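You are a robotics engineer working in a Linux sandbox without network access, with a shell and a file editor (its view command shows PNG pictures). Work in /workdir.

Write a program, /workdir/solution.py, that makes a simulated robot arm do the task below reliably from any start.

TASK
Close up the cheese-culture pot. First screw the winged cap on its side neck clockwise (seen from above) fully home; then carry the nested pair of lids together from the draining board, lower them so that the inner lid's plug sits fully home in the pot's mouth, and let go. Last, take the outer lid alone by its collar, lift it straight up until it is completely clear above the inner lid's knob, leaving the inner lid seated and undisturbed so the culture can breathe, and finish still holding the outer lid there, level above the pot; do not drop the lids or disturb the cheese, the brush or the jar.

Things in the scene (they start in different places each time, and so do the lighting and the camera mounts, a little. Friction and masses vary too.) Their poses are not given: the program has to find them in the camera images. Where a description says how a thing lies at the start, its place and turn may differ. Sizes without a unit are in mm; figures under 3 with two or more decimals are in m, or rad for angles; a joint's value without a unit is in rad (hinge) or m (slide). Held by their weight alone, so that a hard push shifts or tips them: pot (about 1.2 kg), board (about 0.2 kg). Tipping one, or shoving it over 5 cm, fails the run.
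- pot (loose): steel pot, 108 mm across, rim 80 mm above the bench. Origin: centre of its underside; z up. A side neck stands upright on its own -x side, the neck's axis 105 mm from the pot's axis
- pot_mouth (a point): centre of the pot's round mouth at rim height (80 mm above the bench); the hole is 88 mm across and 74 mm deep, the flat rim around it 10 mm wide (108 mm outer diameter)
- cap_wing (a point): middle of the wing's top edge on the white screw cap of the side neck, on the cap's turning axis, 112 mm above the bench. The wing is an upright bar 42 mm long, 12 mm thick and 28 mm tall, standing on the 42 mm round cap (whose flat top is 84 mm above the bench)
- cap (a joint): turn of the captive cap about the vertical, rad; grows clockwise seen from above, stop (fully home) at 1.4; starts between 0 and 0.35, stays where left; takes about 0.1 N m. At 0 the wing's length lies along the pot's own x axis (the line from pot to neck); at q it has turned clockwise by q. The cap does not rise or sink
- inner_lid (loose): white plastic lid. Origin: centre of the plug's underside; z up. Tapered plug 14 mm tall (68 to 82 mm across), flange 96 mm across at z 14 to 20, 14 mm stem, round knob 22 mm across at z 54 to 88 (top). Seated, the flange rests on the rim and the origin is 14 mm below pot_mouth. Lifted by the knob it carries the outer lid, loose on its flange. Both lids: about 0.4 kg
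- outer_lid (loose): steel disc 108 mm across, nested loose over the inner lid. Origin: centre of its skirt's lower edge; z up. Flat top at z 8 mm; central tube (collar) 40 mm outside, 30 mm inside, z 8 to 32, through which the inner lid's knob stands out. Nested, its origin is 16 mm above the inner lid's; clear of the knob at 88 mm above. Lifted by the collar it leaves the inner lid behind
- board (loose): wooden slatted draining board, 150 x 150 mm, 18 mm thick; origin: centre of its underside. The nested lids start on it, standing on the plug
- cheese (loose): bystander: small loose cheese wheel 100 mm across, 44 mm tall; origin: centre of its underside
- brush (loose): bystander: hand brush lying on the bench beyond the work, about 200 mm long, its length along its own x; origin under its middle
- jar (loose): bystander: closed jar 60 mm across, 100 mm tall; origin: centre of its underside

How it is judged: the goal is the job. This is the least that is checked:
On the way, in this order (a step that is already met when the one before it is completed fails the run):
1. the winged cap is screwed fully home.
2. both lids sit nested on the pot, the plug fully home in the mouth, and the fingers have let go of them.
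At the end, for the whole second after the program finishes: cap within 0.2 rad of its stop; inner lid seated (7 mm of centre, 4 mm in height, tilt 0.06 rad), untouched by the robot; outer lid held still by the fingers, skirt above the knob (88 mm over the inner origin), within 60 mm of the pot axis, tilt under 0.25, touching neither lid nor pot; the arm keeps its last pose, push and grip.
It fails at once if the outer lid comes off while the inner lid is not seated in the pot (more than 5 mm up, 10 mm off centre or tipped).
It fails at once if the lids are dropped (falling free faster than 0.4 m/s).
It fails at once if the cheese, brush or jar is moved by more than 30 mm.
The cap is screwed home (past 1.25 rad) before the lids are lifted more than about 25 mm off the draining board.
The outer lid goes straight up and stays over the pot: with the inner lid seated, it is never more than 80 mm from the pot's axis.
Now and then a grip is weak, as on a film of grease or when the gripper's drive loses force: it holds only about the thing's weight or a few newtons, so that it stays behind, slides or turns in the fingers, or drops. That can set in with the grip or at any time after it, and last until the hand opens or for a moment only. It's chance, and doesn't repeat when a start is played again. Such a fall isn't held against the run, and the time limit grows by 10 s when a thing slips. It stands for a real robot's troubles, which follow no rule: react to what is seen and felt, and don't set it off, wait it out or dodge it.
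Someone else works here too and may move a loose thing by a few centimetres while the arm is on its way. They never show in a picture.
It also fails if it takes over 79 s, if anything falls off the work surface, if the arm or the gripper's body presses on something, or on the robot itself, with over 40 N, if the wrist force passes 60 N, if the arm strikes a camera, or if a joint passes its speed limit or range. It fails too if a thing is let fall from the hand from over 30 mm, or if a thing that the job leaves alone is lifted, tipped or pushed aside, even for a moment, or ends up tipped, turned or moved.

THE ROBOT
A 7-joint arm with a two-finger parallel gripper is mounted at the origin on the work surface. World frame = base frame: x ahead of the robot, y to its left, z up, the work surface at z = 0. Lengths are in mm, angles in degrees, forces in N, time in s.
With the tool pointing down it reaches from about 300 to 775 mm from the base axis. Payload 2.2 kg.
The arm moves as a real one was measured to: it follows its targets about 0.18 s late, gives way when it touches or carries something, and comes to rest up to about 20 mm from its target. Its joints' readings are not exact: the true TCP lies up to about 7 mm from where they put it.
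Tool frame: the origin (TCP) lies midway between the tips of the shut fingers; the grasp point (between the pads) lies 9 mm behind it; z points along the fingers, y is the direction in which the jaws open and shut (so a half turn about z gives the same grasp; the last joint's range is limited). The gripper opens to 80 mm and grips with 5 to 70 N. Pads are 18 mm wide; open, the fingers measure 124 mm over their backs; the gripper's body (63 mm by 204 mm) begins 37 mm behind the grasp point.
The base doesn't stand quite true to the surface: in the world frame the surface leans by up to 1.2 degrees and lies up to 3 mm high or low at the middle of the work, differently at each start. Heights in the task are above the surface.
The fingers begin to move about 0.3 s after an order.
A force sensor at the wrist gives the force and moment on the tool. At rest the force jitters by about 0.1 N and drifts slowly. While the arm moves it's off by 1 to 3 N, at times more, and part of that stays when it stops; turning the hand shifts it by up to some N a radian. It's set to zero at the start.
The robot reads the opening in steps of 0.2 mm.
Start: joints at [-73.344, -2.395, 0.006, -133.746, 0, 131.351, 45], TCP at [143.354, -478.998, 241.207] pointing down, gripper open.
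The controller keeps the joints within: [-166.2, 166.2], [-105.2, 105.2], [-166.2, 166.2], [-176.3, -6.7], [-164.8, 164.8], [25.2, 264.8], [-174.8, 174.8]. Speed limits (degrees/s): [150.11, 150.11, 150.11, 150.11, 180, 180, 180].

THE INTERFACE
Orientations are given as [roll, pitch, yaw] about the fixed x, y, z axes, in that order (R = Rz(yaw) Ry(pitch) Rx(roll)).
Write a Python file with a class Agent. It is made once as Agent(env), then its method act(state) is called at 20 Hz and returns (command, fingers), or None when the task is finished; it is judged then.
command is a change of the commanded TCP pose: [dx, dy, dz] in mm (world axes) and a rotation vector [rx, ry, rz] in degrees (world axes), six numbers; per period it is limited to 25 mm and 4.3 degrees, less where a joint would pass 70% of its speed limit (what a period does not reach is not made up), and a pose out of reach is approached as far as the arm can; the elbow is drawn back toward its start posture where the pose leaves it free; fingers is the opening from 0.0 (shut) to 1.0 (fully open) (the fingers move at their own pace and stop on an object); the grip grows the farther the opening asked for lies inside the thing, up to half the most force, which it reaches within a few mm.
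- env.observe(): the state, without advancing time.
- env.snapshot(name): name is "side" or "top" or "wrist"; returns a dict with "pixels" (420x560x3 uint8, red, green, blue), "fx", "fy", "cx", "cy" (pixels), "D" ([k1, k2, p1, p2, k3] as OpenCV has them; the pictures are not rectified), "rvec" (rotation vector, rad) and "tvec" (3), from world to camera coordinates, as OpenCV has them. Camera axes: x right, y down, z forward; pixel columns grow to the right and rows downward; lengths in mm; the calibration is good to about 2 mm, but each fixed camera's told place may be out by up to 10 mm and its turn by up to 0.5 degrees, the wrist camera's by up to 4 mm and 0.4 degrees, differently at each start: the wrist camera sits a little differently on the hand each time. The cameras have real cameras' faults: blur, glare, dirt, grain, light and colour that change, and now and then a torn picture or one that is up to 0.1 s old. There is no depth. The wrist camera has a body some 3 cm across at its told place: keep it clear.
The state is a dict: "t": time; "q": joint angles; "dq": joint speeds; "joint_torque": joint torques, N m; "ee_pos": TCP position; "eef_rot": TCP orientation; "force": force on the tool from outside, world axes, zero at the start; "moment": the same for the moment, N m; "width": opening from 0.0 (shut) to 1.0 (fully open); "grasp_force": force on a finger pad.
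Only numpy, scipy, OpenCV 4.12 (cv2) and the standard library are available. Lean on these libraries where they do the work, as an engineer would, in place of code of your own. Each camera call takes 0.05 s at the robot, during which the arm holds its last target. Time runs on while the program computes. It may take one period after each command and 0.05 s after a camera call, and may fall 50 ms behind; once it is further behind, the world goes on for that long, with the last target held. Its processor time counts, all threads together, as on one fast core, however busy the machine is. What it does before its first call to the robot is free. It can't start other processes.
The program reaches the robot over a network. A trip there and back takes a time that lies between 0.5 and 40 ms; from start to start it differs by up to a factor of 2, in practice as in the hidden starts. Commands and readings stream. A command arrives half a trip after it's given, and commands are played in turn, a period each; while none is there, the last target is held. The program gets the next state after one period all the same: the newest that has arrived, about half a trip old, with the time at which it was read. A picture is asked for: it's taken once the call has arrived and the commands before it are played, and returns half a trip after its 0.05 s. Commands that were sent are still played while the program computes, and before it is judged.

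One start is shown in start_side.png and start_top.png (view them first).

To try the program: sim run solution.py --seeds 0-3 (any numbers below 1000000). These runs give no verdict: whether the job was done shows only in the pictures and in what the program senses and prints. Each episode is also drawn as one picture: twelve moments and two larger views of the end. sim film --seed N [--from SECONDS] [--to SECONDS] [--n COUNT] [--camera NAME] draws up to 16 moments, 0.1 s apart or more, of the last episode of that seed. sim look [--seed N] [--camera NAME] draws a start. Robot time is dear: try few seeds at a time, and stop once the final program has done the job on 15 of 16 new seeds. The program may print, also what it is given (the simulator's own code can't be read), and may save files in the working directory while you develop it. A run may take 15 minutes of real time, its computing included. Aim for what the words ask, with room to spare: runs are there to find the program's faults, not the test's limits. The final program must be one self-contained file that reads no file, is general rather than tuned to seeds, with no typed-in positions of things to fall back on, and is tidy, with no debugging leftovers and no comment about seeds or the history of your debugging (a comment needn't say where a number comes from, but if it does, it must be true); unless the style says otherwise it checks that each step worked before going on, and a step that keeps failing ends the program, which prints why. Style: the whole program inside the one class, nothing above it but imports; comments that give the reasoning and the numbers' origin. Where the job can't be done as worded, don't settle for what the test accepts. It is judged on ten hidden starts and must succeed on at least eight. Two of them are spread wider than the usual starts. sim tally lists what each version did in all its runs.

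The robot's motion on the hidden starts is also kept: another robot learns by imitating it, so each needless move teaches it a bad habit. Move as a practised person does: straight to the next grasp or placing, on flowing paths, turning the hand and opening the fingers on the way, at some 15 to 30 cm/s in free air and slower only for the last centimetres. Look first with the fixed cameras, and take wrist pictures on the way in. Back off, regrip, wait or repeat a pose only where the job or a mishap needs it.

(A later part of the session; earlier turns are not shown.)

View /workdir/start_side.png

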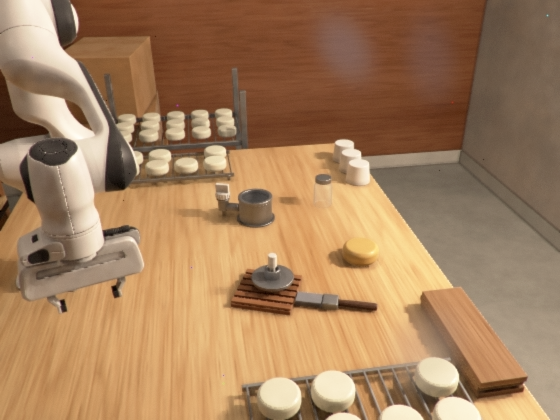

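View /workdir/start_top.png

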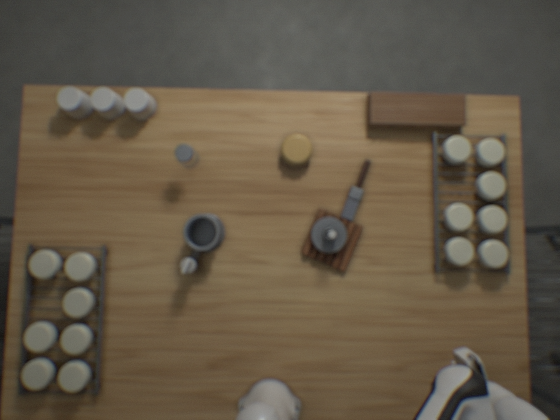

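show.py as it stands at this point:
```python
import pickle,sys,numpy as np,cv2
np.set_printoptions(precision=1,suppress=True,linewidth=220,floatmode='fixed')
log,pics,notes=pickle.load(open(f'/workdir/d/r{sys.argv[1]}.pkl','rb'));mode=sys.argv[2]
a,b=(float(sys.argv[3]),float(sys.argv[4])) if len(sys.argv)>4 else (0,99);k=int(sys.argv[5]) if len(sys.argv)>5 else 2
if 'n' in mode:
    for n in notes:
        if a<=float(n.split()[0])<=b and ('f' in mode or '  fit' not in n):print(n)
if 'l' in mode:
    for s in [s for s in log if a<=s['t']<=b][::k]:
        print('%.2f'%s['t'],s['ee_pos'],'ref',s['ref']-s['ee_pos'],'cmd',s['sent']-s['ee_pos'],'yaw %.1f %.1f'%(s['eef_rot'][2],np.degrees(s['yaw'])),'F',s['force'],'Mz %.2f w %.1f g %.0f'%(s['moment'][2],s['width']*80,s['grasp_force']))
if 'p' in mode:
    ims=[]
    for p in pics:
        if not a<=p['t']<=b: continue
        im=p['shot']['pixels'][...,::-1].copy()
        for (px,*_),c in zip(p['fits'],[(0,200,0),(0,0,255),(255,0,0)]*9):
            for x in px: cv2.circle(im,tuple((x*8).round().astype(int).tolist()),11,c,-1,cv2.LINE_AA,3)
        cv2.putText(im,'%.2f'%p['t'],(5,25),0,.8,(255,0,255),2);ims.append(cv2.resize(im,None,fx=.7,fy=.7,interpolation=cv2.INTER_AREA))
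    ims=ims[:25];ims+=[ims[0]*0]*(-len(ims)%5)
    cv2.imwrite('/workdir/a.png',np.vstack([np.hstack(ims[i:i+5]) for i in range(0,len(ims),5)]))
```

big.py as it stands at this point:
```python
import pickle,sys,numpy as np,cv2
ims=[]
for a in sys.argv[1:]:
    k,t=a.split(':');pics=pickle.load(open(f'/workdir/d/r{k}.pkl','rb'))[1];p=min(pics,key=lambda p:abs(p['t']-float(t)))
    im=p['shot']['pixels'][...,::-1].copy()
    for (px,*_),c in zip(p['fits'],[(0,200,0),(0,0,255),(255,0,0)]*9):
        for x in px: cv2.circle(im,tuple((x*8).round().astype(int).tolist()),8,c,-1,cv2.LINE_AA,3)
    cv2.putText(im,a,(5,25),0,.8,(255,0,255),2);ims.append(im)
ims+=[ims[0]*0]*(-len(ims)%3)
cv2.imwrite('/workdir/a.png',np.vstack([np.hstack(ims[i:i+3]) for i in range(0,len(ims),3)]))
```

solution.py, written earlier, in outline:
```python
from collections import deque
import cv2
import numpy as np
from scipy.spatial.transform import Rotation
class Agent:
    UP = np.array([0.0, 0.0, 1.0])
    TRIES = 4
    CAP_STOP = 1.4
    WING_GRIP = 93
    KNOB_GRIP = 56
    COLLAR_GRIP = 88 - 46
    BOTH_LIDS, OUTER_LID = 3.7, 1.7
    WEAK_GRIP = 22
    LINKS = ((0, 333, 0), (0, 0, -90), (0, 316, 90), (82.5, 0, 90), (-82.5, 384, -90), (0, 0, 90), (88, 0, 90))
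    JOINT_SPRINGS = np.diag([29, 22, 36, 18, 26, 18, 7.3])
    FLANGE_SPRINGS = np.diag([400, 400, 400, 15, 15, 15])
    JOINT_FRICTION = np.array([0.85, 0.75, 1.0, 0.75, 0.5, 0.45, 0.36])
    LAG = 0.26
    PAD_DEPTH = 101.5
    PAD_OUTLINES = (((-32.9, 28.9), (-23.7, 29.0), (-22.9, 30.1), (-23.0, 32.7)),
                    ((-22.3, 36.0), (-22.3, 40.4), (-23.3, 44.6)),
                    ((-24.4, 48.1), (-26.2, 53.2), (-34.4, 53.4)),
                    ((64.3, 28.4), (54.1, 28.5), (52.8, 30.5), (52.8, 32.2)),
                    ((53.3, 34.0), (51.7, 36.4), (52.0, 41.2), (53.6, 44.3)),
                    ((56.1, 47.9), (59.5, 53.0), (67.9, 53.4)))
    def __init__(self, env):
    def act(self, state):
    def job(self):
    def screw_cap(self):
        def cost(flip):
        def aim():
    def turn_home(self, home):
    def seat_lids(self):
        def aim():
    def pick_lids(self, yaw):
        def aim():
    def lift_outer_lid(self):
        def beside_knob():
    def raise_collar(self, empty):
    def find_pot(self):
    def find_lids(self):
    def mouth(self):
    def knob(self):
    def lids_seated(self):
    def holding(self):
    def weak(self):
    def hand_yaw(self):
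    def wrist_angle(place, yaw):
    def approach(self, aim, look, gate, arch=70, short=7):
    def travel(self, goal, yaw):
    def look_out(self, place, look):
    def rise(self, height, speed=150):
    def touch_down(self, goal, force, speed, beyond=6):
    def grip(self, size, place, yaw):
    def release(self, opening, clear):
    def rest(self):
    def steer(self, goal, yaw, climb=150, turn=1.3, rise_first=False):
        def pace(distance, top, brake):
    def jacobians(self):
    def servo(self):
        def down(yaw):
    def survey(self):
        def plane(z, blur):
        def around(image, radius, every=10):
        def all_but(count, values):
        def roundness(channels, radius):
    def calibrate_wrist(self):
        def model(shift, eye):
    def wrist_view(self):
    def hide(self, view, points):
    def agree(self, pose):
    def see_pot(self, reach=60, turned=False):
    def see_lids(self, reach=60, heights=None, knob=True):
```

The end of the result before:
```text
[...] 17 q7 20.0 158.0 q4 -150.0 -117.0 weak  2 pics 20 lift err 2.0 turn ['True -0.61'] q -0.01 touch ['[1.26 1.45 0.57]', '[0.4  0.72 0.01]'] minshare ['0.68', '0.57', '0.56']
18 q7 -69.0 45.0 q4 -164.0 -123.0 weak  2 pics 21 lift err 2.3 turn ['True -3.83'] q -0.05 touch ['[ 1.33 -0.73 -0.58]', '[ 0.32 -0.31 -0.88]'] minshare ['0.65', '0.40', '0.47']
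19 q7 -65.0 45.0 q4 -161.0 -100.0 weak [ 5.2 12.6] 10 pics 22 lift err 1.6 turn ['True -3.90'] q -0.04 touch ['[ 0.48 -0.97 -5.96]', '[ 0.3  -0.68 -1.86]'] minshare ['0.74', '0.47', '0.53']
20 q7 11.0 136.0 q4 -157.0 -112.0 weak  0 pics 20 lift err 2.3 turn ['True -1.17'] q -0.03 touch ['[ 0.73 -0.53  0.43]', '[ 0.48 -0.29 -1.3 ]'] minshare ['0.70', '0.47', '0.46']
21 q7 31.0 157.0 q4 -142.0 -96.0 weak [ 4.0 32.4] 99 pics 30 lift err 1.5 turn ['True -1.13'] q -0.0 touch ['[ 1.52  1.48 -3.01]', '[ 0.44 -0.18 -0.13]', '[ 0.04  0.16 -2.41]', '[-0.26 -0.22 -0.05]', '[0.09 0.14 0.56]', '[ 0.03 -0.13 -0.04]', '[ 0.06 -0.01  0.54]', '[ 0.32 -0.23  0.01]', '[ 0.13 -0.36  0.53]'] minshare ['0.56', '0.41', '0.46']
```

```bash
cd /workdir; python3 show.py 21 n 5 27; python3 show.py 21 l 14.5 27 6;  python3 show.py 19 n 0 99; python3 show.py 14 n 0 99; python3 show.py 19 l 17.3 18.8 2; python3 big.py 21:20 21:24 21:30 19:8 19:17.5 14:7
```

View /workdir/a.png

```text
6.09 turn_home_end True -1.13
7.09 see_pot [ 547.7  -163.56   10.31   -0.62    1.39   -0.02   -0.  ] 116 0.66
7.09 approach
8.46 see_lids [550.89 143.62  19.74   0.7    0.88] 100 0.78
8.72 see_lids [551.8  146.39  19.6    0.28   0.83] 100 0.72
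9.03 see_lids [550.55 144.1   22.5    0.44   0.67] 103 0.74
9.30 see_lids [550.37 144.25  22.91   0.59   0.35] 99 0.73
9.67 approach_end None
9.67 grip
10.37 grip_end True [ 1.04 -1.18  0.75] 21.19
10.82 see_held [ -0.62   1.76 -56.15   0.68   1.17] 43 0.64
10.82 approach
12.72 see_held [ -0.88   2.96 -56.8    0.71   0.83] 47 0.71
12.72 see_mouth [ 548.18 -167.67   10.04   -0.62    1.38   -0.02    0.  ] 59 0.79
12.99 see_held [ -1.05   2.82 -56.69   0.58   0.76] 51 0.77
12.99 see_mouth [ 547.78 -167.57    9.65   -0.62    1.38   -0.01    0.  ] 44 0.67
13.26 see_held [ -1.09   3.09 -57.     0.63   0.9 ] 53 0.79
13.26 see_mouth [ 547.41 -166.93    9.09   -0.62    1.37   -0.02    0.  ] 70 0.71
13.53 see_held [ -1.3    2.91 -56.76   0.8    0.71] 47 0.71
13.53 see_mouth [ 546.19 -166.12    9.55   -0.61    1.38   -0.02    0.  ] 50 0.71
13.69 approach_end None
13.69 touch_down
14.59 touch_down_end None [ 1.52  1.48 -3.01]
14.59 see_held [ -0.79   1.02 -56.77   0.19   1.23] 43 0.62
15.30 see_lids [ 634.52 -227.63   73.24    0.44    0.67] 43 0.43
15.30 touch_down
16.47 touch_down_end None [ 0.44 -0.18 -0.13]
16.47 grip
17.07 grip_end True [ 0.58 -0.21 -0.44] 38.47
17.07 raise_collar
17.07 see_held [ -0.87   0.11 -41.44  -0.21   0.67] 37 0.56
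18.23 see_held [ -1.07  -0.58 -50.84   0.94   0.81] 45 0.55
18.23 touch_down
20.05 touch_down_end None [ 0.04  0.16 -2.41]
20.05 raise_collar_end the collar slides in the fingers
20.65 see_lids [ 627.37 -227.72   76.06    0.44    0.67] 33 0.41
20.65 touch_down
21.82 touch_down_end None [-0.26 -0.22 -0.05]
21.82 grip
22.42 grip_end True [-0.03 -0.2  -0.31] 38.26
22.42 raise_collar
22.42 see_held [ -0.65   0.18 -41.58   0.82   0.66] 32 0.46
24.23 see_held [ -0.7    0.23 -41.47   0.52   0.72] 46 0.67
24.23 touch_down
26.34 touch_down_end None [0.09 0.14 0.56]
26.34 raise_collar_end the inner lid has come along, by the weight
26.84 see_lids [ 634.35 -227.43   72.74    0.44    0.67] 35 0.43
26.84 touch_down
14.54 [ 635.2 -229.1  130.4] ref [-1.4 -1.2 -8.6] cmd [ 2.0 -2.4 -0.1] yaw -94.4 -94.4 F [-0.4  1.2  0.1] Mz -0.03 w 21.2 g 35
14.90 [ 635.4 -228.8  130.0] ref [-0.0  0.0  0.0] cmd [ 2.4 -0.6  1.3] yaw -94.2 -94.4 F [-1.0  1.0  1.4] Mz -0.06 w 21.2 g 35
15.20 [ 635.2 -228.8  129.4] ref [0.2 0.0 0.6] cmd [ 3.2 -0.1  2.7] yaw -94.0 -94.4 F [-0.1  0.0  0.0] Mz -0.00 w 39.9 g 0
15.57 [ 635.4 -227.7  129.0] ref [-0.4  0.5 -6.9] cmd [ 2.4  1.1 -6.0] yaw -94.2 -94.4 F [ 0.4 -0.2  0.3] Mz -0.01 w 61.9 g 0
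15.87 [ 636.1 -225.9  121.0] ref [-1.0 -1.2 -2.9] cmd [ 0.8 -1.6 -2.0] yaw -94.3 -94.4 F [0.4 0.3 0.5] Mz -0.01 w 61.9 g 0
16.17 [ 635.9 -226.5  117.0] ref [-0.9 -0.5 -2.1] cmd [ 0.5 -1.4 -0.5] yaw -94.3 -94.4 F [ 0.4  0.3 -0.0] Mz -0.01 w 61.9 g 0
16.47 [ 635.5 -227.3  115.2] ref [-0.1  0.1  0.1] cmd [ 0.9 -0.5  1.5] yaw -94.3 -94.3 F [-1.8  1.0  6.7] Mz -0.02 w 61.9 g 0
16.77 [ 635.6 -227.4  115.2] ref [-0.5  0.3  0.4] cmd [-0.4  0.5  2.8] yaw -94.3 -94.3 F [-0.0 -0.4  1.5] Mz -0.01 w 61.9 g 0
17.07 [ 635.6 -227.3  115.1] ref [-0.5  0.2  1.9] cmd [-2.2  1.1 10.5] yaw -94.4 -94.3 F [ 0.8 -0.3  1.9] Mz 0.04 w 38.5 g 35
17.43 [ 635.5 -227.1  119.5] ref [ 0.2 -0.0 21.3] cmd [-2.2  0.7 33.5] yaw -94.3 -94.3 F [-0.1 -0.2 -2.2] Mz -0.01 w 38.3 g 35
17.73 [ 635.0 -226.5  144.6] ref [ 0.8 -0.5 15.8] cmd [ 2.7 -1.3 27.0] yaw -94.2 -94.3 F [ 0.7 -0.6 -1.2] Mz -0.01 w 38.3 g 35
18.03 [ 636.8 -226.5  163.5] ref [-0.8 -0.2 16.3] cmd [ 0.3 -1.2 27.0] yaw -94.3 -94.3 F [ 0.7 -0.2 -1.1] Mz 0.02 w 38.5 g 19
18.40 [ 637.7 -227.0  187.9] ref [-2.0 -0.2 -5.0] cmd [-1.7 -1.4  0.2] yaw -94.3 -94.3 F [-0.1  0.1  0.9] Mz -0.01 w 31.1 g 0
18.70 [ 635.6 -227.3  185.4] ref [  0.0  -0.0 -23.6] cmd [  0.7  -1.0 -21.6] yaw -94.4 -94.3 F [-0.2  0.3  0.8] Mz -0.01 w 31.1 g 0
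19.00 [ 635.0 -227.1  158.4] ref [  0.6  -0.2 -16.1] cmd [  1.8  -1.0 -12.5] yaw -94.4 -94.3 F [ 1.1 -0.2  0.0] Mz -0.01 w 31.1 g 0
19.30 [ 635.8 -226.9  141.2] ref [ -0.2  -0.4 -10.3] cmd [ 0.6 -1.6 -7.1] yaw -94.4 -94.3 F [ 0.1 -0.1  0.2] Mz -0.01 w 31.1 g 0
19.60 [ 635.5 -227.4  131.2] ref [ 0.2  0.1 -6.7] cmd [ 1.1 -1.0 -4.3] yaw -94.4 -94.3 F [-0.1 -0.2  0.0] Mz -0.02 w 31.1 g 0
19.90 [ 635.7 -227.1  124.5] ref [-0.0 -0.2 -6.0] cmd [ 0.8 -1.3 -3.9] yaw -94.3 -94.3 F [0.7 0.0 0.1] Mz -0.01 w 31.1 g 0
20.20 [ 635.8 -227.2  121.4] ref [-0.2  0.1  0.2] cmd [-0.4 -0.6  2.8] yaw -94.3 -94.3 F [-0.5  0.1  3.6] Mz -0.01 w 31.1 g 2
20.50 [ 636.0 -226.9  121.4] ref [-0.4 -0.2  0.2] cmd [-1.4 -0.9  3.1] yaw -94.3 -94.3 F [ 1.9 -0.5  1.7] Mz -0.01 w 40.1 g 1
20.87 [ 635.9 -227.2  121.3] ref [-0.8  0.1 -3.3] cmd [-1.3 -1.1 -0.8] yaw -94.3 -94.3 F [ 0.1 -0.3  0.2] Mz -0.01 w 61.9 g 0
21.17 [ 634.1 -227.2  118.9] ref [ 1.0  0.2 -4.1] cmd [ 1.3 -0.6 -2.7] yaw -94.3 -94.3 F [ 0.3 -0.1  0.0] Mz -0.01 w 61.9 g 0
21.47 [ 634.5 -227.2  115.2] ref [ 0.6  0.1 -3.8] cmd [ 1.5 -0.4 -2.5] yaw -94.3 -94.3 F [-0.6  0.1  1.4] Mz 0.00 w 61.9 g 0
21.77 [ 634.7 -227.3  115.1] ref [ 0.3  0.2 -7.0] cmd [ 1.8 -0.1 -8.3] yaw -94.3 -94.3 F [-0.9  0.3  3.5] Mz -0.01 w 61.9 g 0
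22.07 [ 635.0 -227.3  115.2] ref [0.0 0.2 0.3] cmd [1.3 0.2 3.3] yaw -94.4 -94.4 F [-0.3 -0.1  2.7] Mz -0.01 w 61.9 g 0
22.37 [ 635.0 -227.3  115.2] ref [0.0 0.2 0.3] cmd [1.1 0.4 3.8] yaw -94.4 -94.4 F [-0.5 -0.5  2.3] Mz -0.00 w 43.2 g 0
22.73 [ 634.9 -226.8  117.2] ref [ 0.2 -0.4 19.8] cmd [-1.1  0.1 32.4] yaw -94.4 -94.4 F [ 0.4  0.1 -2.4] Mz -0.01 w 38.1 g 35
23.02 [ 634.6 -226.3  140.7] ref [ 0.6 -0.7 15.8] cmd [ 1.9 -2.4 28.0] yaw -94.3 -94.4 F [-0.2 -0.2 -1.3] Mz 0.01 w 38.1 g 35
23.32 [ 636.1 -226.8  160.7] ref [-0.7  0.1 15.3] cmd [-0.1 -1.4 26.2] yaw -94.3 -94.4 F [-0.0  0.1 -1.4] Mz -0.00 w 38.1 g 35
23.62 [ 636.2 -226.9  177.6] ref [-0.8  0.2 16.2] cmd [-0.8 -1.1 28.4] yaw -94.3 -94.4 F [-0.2  0.4 -1.6] Mz -0.00 w 38.1 g 35
23.93 [ 635.8 -226.7  196.5] ref [-0.4  0.1  3.7] cmd [-0.5 -1.1 15.0] yaw -94.3 -94.4 F [ 0.3 -0.3 -0.9] Mz 0.00 w 38.1 g 35
24.23 [ 635.3 -226.5  200.0] ref [ 0.1 -0.2 -0.3] cmd [ 1.1 -2.0 10.2] yaw -94.3 -94.4 F [-0.0 -0.0 -1.5] Mz -0.00 w 38.1 g 35
24.59 [ 634.9 -227.1  196.4] ref [  0.2  -0.2 -22.4] cmd [  1.1  -1.9 -18.3] yaw -94.4 -94.4 F [ 0.2 -0.1 -0.4] Mz -0.01 w 38.1 g 35
24.89 [ 634.0 -227.8  170.2] ref [  1.0   0.5 -17.2] cmd [  2.7  -0.3 -12.0] yaw -94.5 -94.4 F [-0.1  0.3 -1.3] Mz -0.01 w 38.1 g 35
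25.19 [ 635.0 -226.9  149.6] ref [  0.0  -0.4 -16.3] cmd [  1.6  -1.4 -10.4] yaw -94.4 -94.4 F [ 0.6 -0.4 -1.4] Mz -0.02 w 38.1 g 35
25.49 [ 634.5 -227.3  132.2] ref [  0.5  -0.0 -10.5] cmd [ 2.2 -1.1 -5.7] yaw -94.4 -94.4 F [ 0.3 -0.4 -1.1] Mz -0.01 w 38.1 g 35
25.79 [ 634.7 -227.0  120.4] ref [ 0.3 -0.3 -5.2] cmd [ 2.3 -1.6  0.2] yaw -94.4 -94.4 F [ 0.4 -0.1 -1.8] Mz -0.01 w 38.1 g 35
26.09 [ 634.9 -227.1  115.6] ref [ 0.1 -0.2 -6.5] cmd [ 2.2 -1.9 -1.9] yaw -94.4 -94.4 F [ 0.3 -0.2 -1.0] Mz -0.01 w 38.1 g 35
26.39 [ 635.1 -227.2  115.1] ref [0.0 0.0 0.0] cmd [ 1.5 -1.6  2.6] yaw -94.4 -94.4 F [-2.0  0.8  4.4] Mz -0.01 w 38.1 g 35
26.69 [ 635.1 -227.2  115.2] ref [-0.0  0.0 -0.0] cmd [ 1.5 -1.7  2.8] yaw -94.4 -94.4 F [-0.5  0.2  2.5] Mz -0.01 w 39.3 g 0
0.00 calibrate_wrist [-2.05  0.58  0.38] 100 0.85
0.00 approach
3.44 see_pot [554.45 244.74   2.17  -0.54   0.33   0.    -0.02] 124 0.76
3.71 see_pot [553.27 243.74   4.81  -0.63   0.25   0.01  -0.03] 138 0.83
3.98 see_pot [553.76 242.96   1.01  -0.61   0.26   0.    -0.02] 114 0.74
4.24 see_pot [551.84 243.65   5.17  -0.62   0.21   0.01  -0.03] 109 0.80
4.56 approach_end None
4.56 grip
5.31 grip_end True [ 1.61  0.57 -1.14] 11.73
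5.31 turn_home
7.36 turn_home_end True -3.90
8.36 see_pot [556.45 245.41   9.74  -0.71   1.43   0.    -0.04] 98 0.74
8.36 approach
9.93 see_lids [ 627.64 -132.34   21.61   -1.52    0.75] 79 0.68
10.19 see_lids [ 627.32 -133.02   21.19   -1.23    0.51] 93 0.69
10.46 see_lids [ 627.27 -133.07   20.9    -0.95    0.68] 92 0.66
10.72 see_lids [ 627.85 -132.44   18.26   -0.92    0.1 ] 85 0.61
11.29 approach_end None
11.29 grip
11.99 grip_end True [0.79 0.72 1.18] 21.19
12.24 see_held [  0.94  -0.76 -56.3   -0.91   0.35] 42 0.59
12.86 approach
12.86 see_lids [ 629.38 -133.63   21.91   -0.88    0.92] 63 0.54
13.07 approach_end None
13.07 grip
13.78 grip_end True [ 0.35  0.09 -0.78] 21.19
14.22 see_held [  0.37  -1.57 -55.42  -0.88   1.03] 41 0.61
14.22 approach
15.89 see_held [  0.02  -2.08 -55.98  -0.82   0.76] 47 0.69
15.89 see_mouth [559.83 245.69   9.71  -0.71   1.43   0.    -0.04] 34 0.64
16.16 see_held [ -0.1   -2.37 -55.79  -1.34   0.12] 53 0.78
16.16 see_mouth [559.49 246.01   9.5   -0.72   1.43   0.    -0.04] 47 0.47
16.16 see_mouth [563.28 244.54   9.68  -0.82   1.43   0.    -0.04] 36 0.29
16.43 see_held [ -0.16  -2.4  -55.81  -1.16   0.2 ] 53 0.78
16.43 see_mouth [558.53 246.6    9.48  -0.72   1.42   0.    -0.04] 76 0.57
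16.69 see_held [ -0.23  -2.41 -55.92  -1.09   0.13] 55 0.81
16.69 see_mouth [560.77 246.37   9.16  -0.73   1.43   0.    -0.04] 47 0.44
16.69 see_mouth [561.33 246.35   9.3   -0.73   1.41   0.    -0.04] 54 0.51
16.86 approach_end None
16.86 touch_down
17.81 touch_down_end None [ 0.48 -0.97 -5.96]
17.81 see_held [ -0.18  -1.82 -54.47  -1.25   0.43] 40 0.60
18.52 see_lids [639.12 177.04  74.28  -0.88   0.92] 44 0.47
18.52 touch_down
19.74 touch_down_end None [ 0.3  -0.68 -1.86]
19.74 grip
20.34 grip_end True [ 0.49 -0.42 -0.37] 38.47
20.34 raise_collar
20.34 see_held [  1.2   -0.71 -41.64  -1.52   1.11] 38 0.53
22.16 see_held [  0.93   0.72 -42.44  -0.85   0.89] 49 0.69
22.16 raise_collar_end None
0.00 calibrate_wrist [ 0.8   0.94 -0.36] 106 0.97
0.00 approach
2.54 see_pot [ 611.64 -129.97    0.75    0.32    0.16   -0.01   -0.  ] 36 0.88
2.81 see_pot [ 612.39 -129.43    7.79    0.3     0.13   -0.      0.  ] 57 0.72
3.08 see_pot [ 612.72 -130.24   -0.12    0.36    0.22   -0.01   -0.01] 68 0.59
3.34 see_pot [ 610.72 -129.97    1.91    0.35    0.14   -0.01   -0.  ] 69 0.59
3.80 approach_end None
3.80 grip
4.50 grip_end True [0.47 0.53 1.08] 11.93
4.50 turn_home
6.30 turn_home_end True 0.73
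7.30 see_pot [ 610.86 -127.24    8.53    0.33    1.39   -0.01   -0.03] 109 0.62
7.30 approach
8.51 see_lids [562.42 132.06  15.17  -1.63  -0.82] 81 0.70
8.78 see_lids [563.08 131.82  17.55  -1.75   0.86] 105 0.74
9.04 see_lids [562.82 131.62  16.72  -1.55   0.74] 92 0.66
9.31 see_lids [562.15 130.89  19.45  -1.56   0.52] 105 0.77
9.77 approach_end None
9.77 grip
10.47 grip_end True [ 0.68 -0.5   1.52] 21.19
10.97 see_held [ -0.05   0.95 -54.73  -1.56   0.74] 37 0.56
10.97 approach
12.47 see_held [ -0.51   1.05 -55.17  -1.55   0.73] 47 0.71
12.47 see_mouth [ 613.81 -129.85    8.38    0.33    1.39   -0.01   -0.03] 44 0.61
12.78 see_held [ -0.61   1.3  -55.58  -1.55   0.73] 42 0.64
12.78 see_mouth [ 613.28 -129.68    8.22    0.34    1.39   -0.01   -0.03] 45 0.46
12.78 see_mouth [ 613.49 -129.89    8.18    0.34    1.4    -0.01   -0.02] 45 0.47
13.05 see_held [ -0.46   1.21 -55.22  -1.55   0.73] 40 0.61
13.05 see_mouth [ 613.13 -129.82    8.27    0.34    1.4    -0.01   -0.03] 58 0.60
13.32 see_held [ -0.59   1.16 -55.29  -1.52   0.7 ] 44 0.67
13.32 see_mouth [ 612.4  -129.46    8.31    0.34    1.39   -0.01   -0.02] 42 0.71
13.48 approach_end None
13.48 touch_down
14.38 touch_down_end None [ 0.78  1.38 -4.42]
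14.38 see_held [ -0.44   0.75 -54.61  -1.54   0.72] 40 0.61
15.09 see_lids [712.76 -93.07  72.57  -1.56   0.74] 57 0.60
15.09 touch_down
16.25 touch_down_end None [ 0.35  0.42 -0.6 ]
16.25 grip
16.85 grip_end True [ 0.56  0.47 -0.36] 38.26
16.85 raise_collar
16.85 see_held [  0.4   -1.13 -41.28  -0.95   0.99] 43 0.64
18.67 see_held [  0.8   -1.88 -41.97  -1.7    0.63] 50 0.72
18.67 raise_collar_end None
17.31 [639.0 178.4 135.4] ref [-0.6  1.3 -2.9] cmd [2.5 0.6 7.1] yaw 60.1 60.1 F [-0.4 -0.5 -4.7] Mz 0.00 w 21.2 g 35
17.41 [639.1 178.8 134.6] ref [-0.8  0.9 -4.7] cmd [2.1 0.2 5.0] yaw 60.1 60.1 F [-1.0 -0.0 -4.2] Mz -0.00 w 21.2 g 35
17.51 [639.3 179.1 134.5] ref [-0.9  0.6 -7.1] cmd [1.8 0.1 1.7] yaw 60.2 60.1 F [-0.6 -0.1 -3.8] Mz -0.00 w 21.2 g 35
17.61 [639.1 179.1 133.4] ref [-0.8  0.6 -8.5] cmd [ 1.7  0.5 -0.6] yaw 60.2 60.1 F [-0.2 -0.3 -4.3] Mz 0.00 w 21.2 g 35
17.71 [638.8 178.9 131.0] ref [-0.5  0.8 -8.6] cmd [ 2.0  1.1 -1.0] yaw 60.2 60.1 F [-0.3 -0.2 -4.0] Mz 0.00 w 21.2 g 35
17.81 [638.8 178.7 128.4] ref [0.0 0.0 0.0] cmd [ 0.9 -0.1  0.2] yaw 60.2 60.2 F [-1.6 -0.2  0.3] Mz -0.02 w 21.2 g 35
17.98 [638.9 178.8 128.4] ref [-0.1 -0.1 -0.0] cmd [0.7 0.2 0.5] yaw 60.2 60.2 F [-2.6 -0.9  0.9] Mz -0.01 w 21.2 g 35
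18.07 [638.9 178.8 128.4] ref [-0.1 -0.1  0.0] cmd [0.7 0.5 0.7] yaw 60.2 60.2 F [-2.5 -0.5  1.2] Mz -0.00 w 21.2 g 35
18.18 [638.9 178.8 128.3] ref [-0.0 -0.1  0.0] cmd [0.7 0.5 0.8] yaw 60.2 60.2 F [-2.3 -0.9  1.1] Mz -0.00 w 21.2 g 35
18.27 [638.8 179.0 128.2] ref [ 0.1 -0.3  0.2] cmd [ 1.0 -0.1  1.2] yaw 60.1 60.2 F [-0.5 -0.4 -0.2] Mz 0.01 w 25.9 g 0
18.38 [638.6 179.2 127.9] ref [ 0.2 -0.5  0.5] cmd [ 1.4 -0.7  1.9] yaw 60.0 60.2 F [-0.2 -0.1 -0.3] Mz -0.00 w 35.2 g 0
18.48 [638.5 179.3 127.7] ref [ 0.3 -0.6  0.7] cmd [ 1.6 -1.0  2.4] yaw 59.9 60.2 F [-0.4 -0.1 -0.3] Mz -0.00 w 45.1 g 0
18.64 [638.6 178.9 127.7] ref [-0.5 -0.9 -3.6] cmd [ 0.6 -1.8 -2.7] yaw 59.9 60.2 F [-0.4 -0.3 -0.2] Mz -0.00 w 60.1 g 0
18.74 [638.7 178.6 127.6] ref [-0.6 -0.7 -5.3] cmd [ 0.5 -1.6 -4.4] yaw 59.9 60.2 F [-0.3 -0.0  0.1] Mz 0.00 w 61.7 g 0
```

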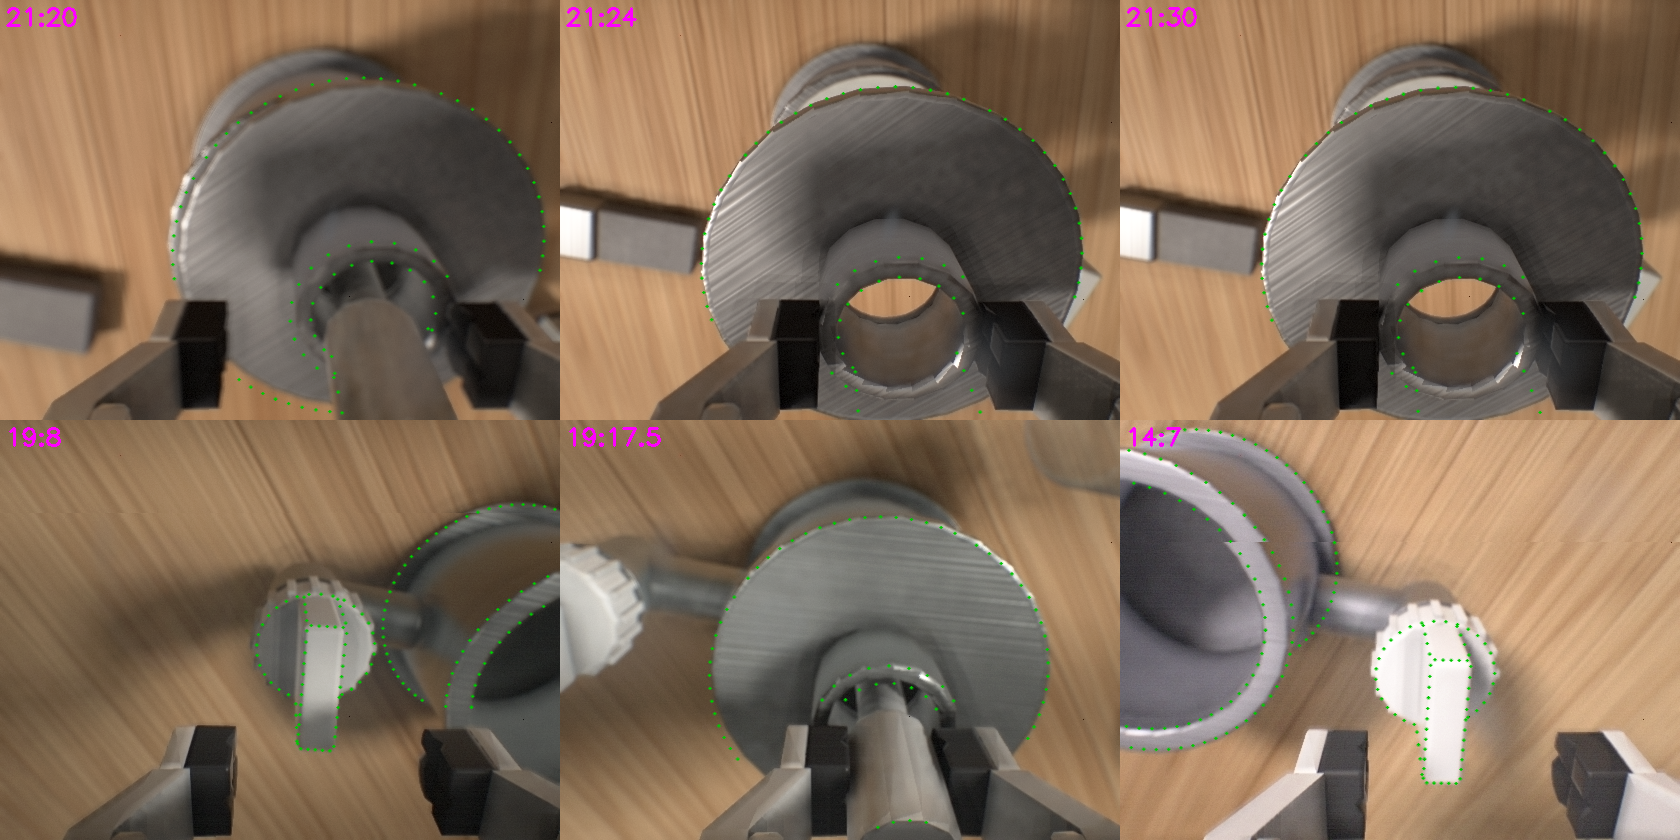

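```bash
cd /workdir; cat > he.py <<'E'
import pickle,numpy as np,sys
from solution import *
np.set_printoptions(precision=1,suppress=True,linewidth=220,floatmode='fixed')
for k in sys.argv[1:]:
    log,pics,notes=pickle.load(open(f'd/r{k}.pkl','rb'));T=lambda w:[float(n.split()[0]) for n in notes if n.split()[1]==w]
    S=lambda t:min(log,key=lambda s:abs(s['t']-t));a,b=S(T('turn_home')[0]),S(T('turn_home_end')[0]+.2)
    R=lambda s:Rotation.from_euler('xyz',s['eef_rot'],degrees=True).inv()
    F=[(p['t'],f[3][0]) for p in pics[2:] for f in p['fits'] if len(p['fits'])==1 and f[1]=='pot_edges']
    pre=np.median([f for t,f in F if t<a['t']][-3:],0);post=[f for t,f in F if t>a['t']][-1]
    H=[p for p in pics if p['fits'] and p['fits'][0][1]=='lid_edges' and len(p['fits'])>1][-1];s=S(H['t'])
    n=[n for n in notes if n.split()[1]=='see_held' and abs(float(n.split()[0])-H['t'])<.01][0];h=np.array(n.split('[')[1].split(']')[0].split(),float)
    print(k,'yaw %.0f'%a['eef_rot'][2],'pre',R(a).apply(pre[:3]+[0,0,93]-a['ee_pos']),'post',R(b).apply(post[:3]+[0,0,93]-b['ee_pos']),'dyaw %.2f'%(post[3]-pre[3]),'tcp move',b['ee_pos']-a['ee_pos'],'cap move',post[:3]-pre[:3],'knob',R(s).apply([h[0]+h[3],h[1]+h[4],0]))
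E
python3 he.py $(seq 14 21)
```

```text
14 yaw 12 pre [-0.6  0.4  1.1] post [-3.1  0.3 -5.6] dyaw -0.02 tcp move [-0.2 -0.3 -0.0] cap move [-1.5  2.7  6.6] knob [-2.7  0.9  0.0]
15 yaw -53 pre [-0.3  0.1 -1.7] post [-0.6 -1.0 -1.2] dyaw -0.03 tcp move [0.2 0.4 0.1] cap move [ 1.7  0.3 -0.4] knob [-1.4  1.4  0.0]
16 yaw 18 pre [-1.1 -0.7 -0.0] post [-0.4  0.4  0.0] dyaw 0.02 tcp move [-0.5  1.1  0.1] cap move [ 0.3  0.9 -0.0] knob [-2.7  0.3  0.0]
17 yaw -28 pre [-1.0 -0.6 -0.6] post [-1.6 -0.5  0.5] dyaw -0.01 tcp move [-0.2  2.4  0.1] cap move [ 1.0  3.0 -1.0] knob [-1.7  1.0  0.0]
18 yaw 135 pre [ 0.5  0.9 -0.9] post [ 4.0  1.1 -1.1] dyaw -0.10 tcp move [0.8 1.3 0.4] cap move [3.6 3.3 0.6] knob [-0.8  0.2  0.0]
19 yaw 130 pre [ 0.6 -1.6 -1.1] post [ 3.5  1.8 -5.9] dyaw -0.09 tcp move [-1.8 -0.9  0.2] cap move [3.2 1.8 4.9] knob [-2.6 -0.0  0.0]
20 yaw 1 pre [-1.1 -1.0  0.1] post [-1.1 -0.8  0.3] dyaw -0.02 tcp move [-0.3  2.3  0.0] cap move [ 1.3  2.5 -0.2] knob [-2.4  1.3  0.0]
21 yaw -37 pre [-1.2 -0.1 -1.6] post [-3.8  0.1 -4.7] dyaw -0.04 tcp move [-0.2  1.3  0.1] cap move [2.2 3.9 3.2] knob [-3.6  0.8  0.0]
```

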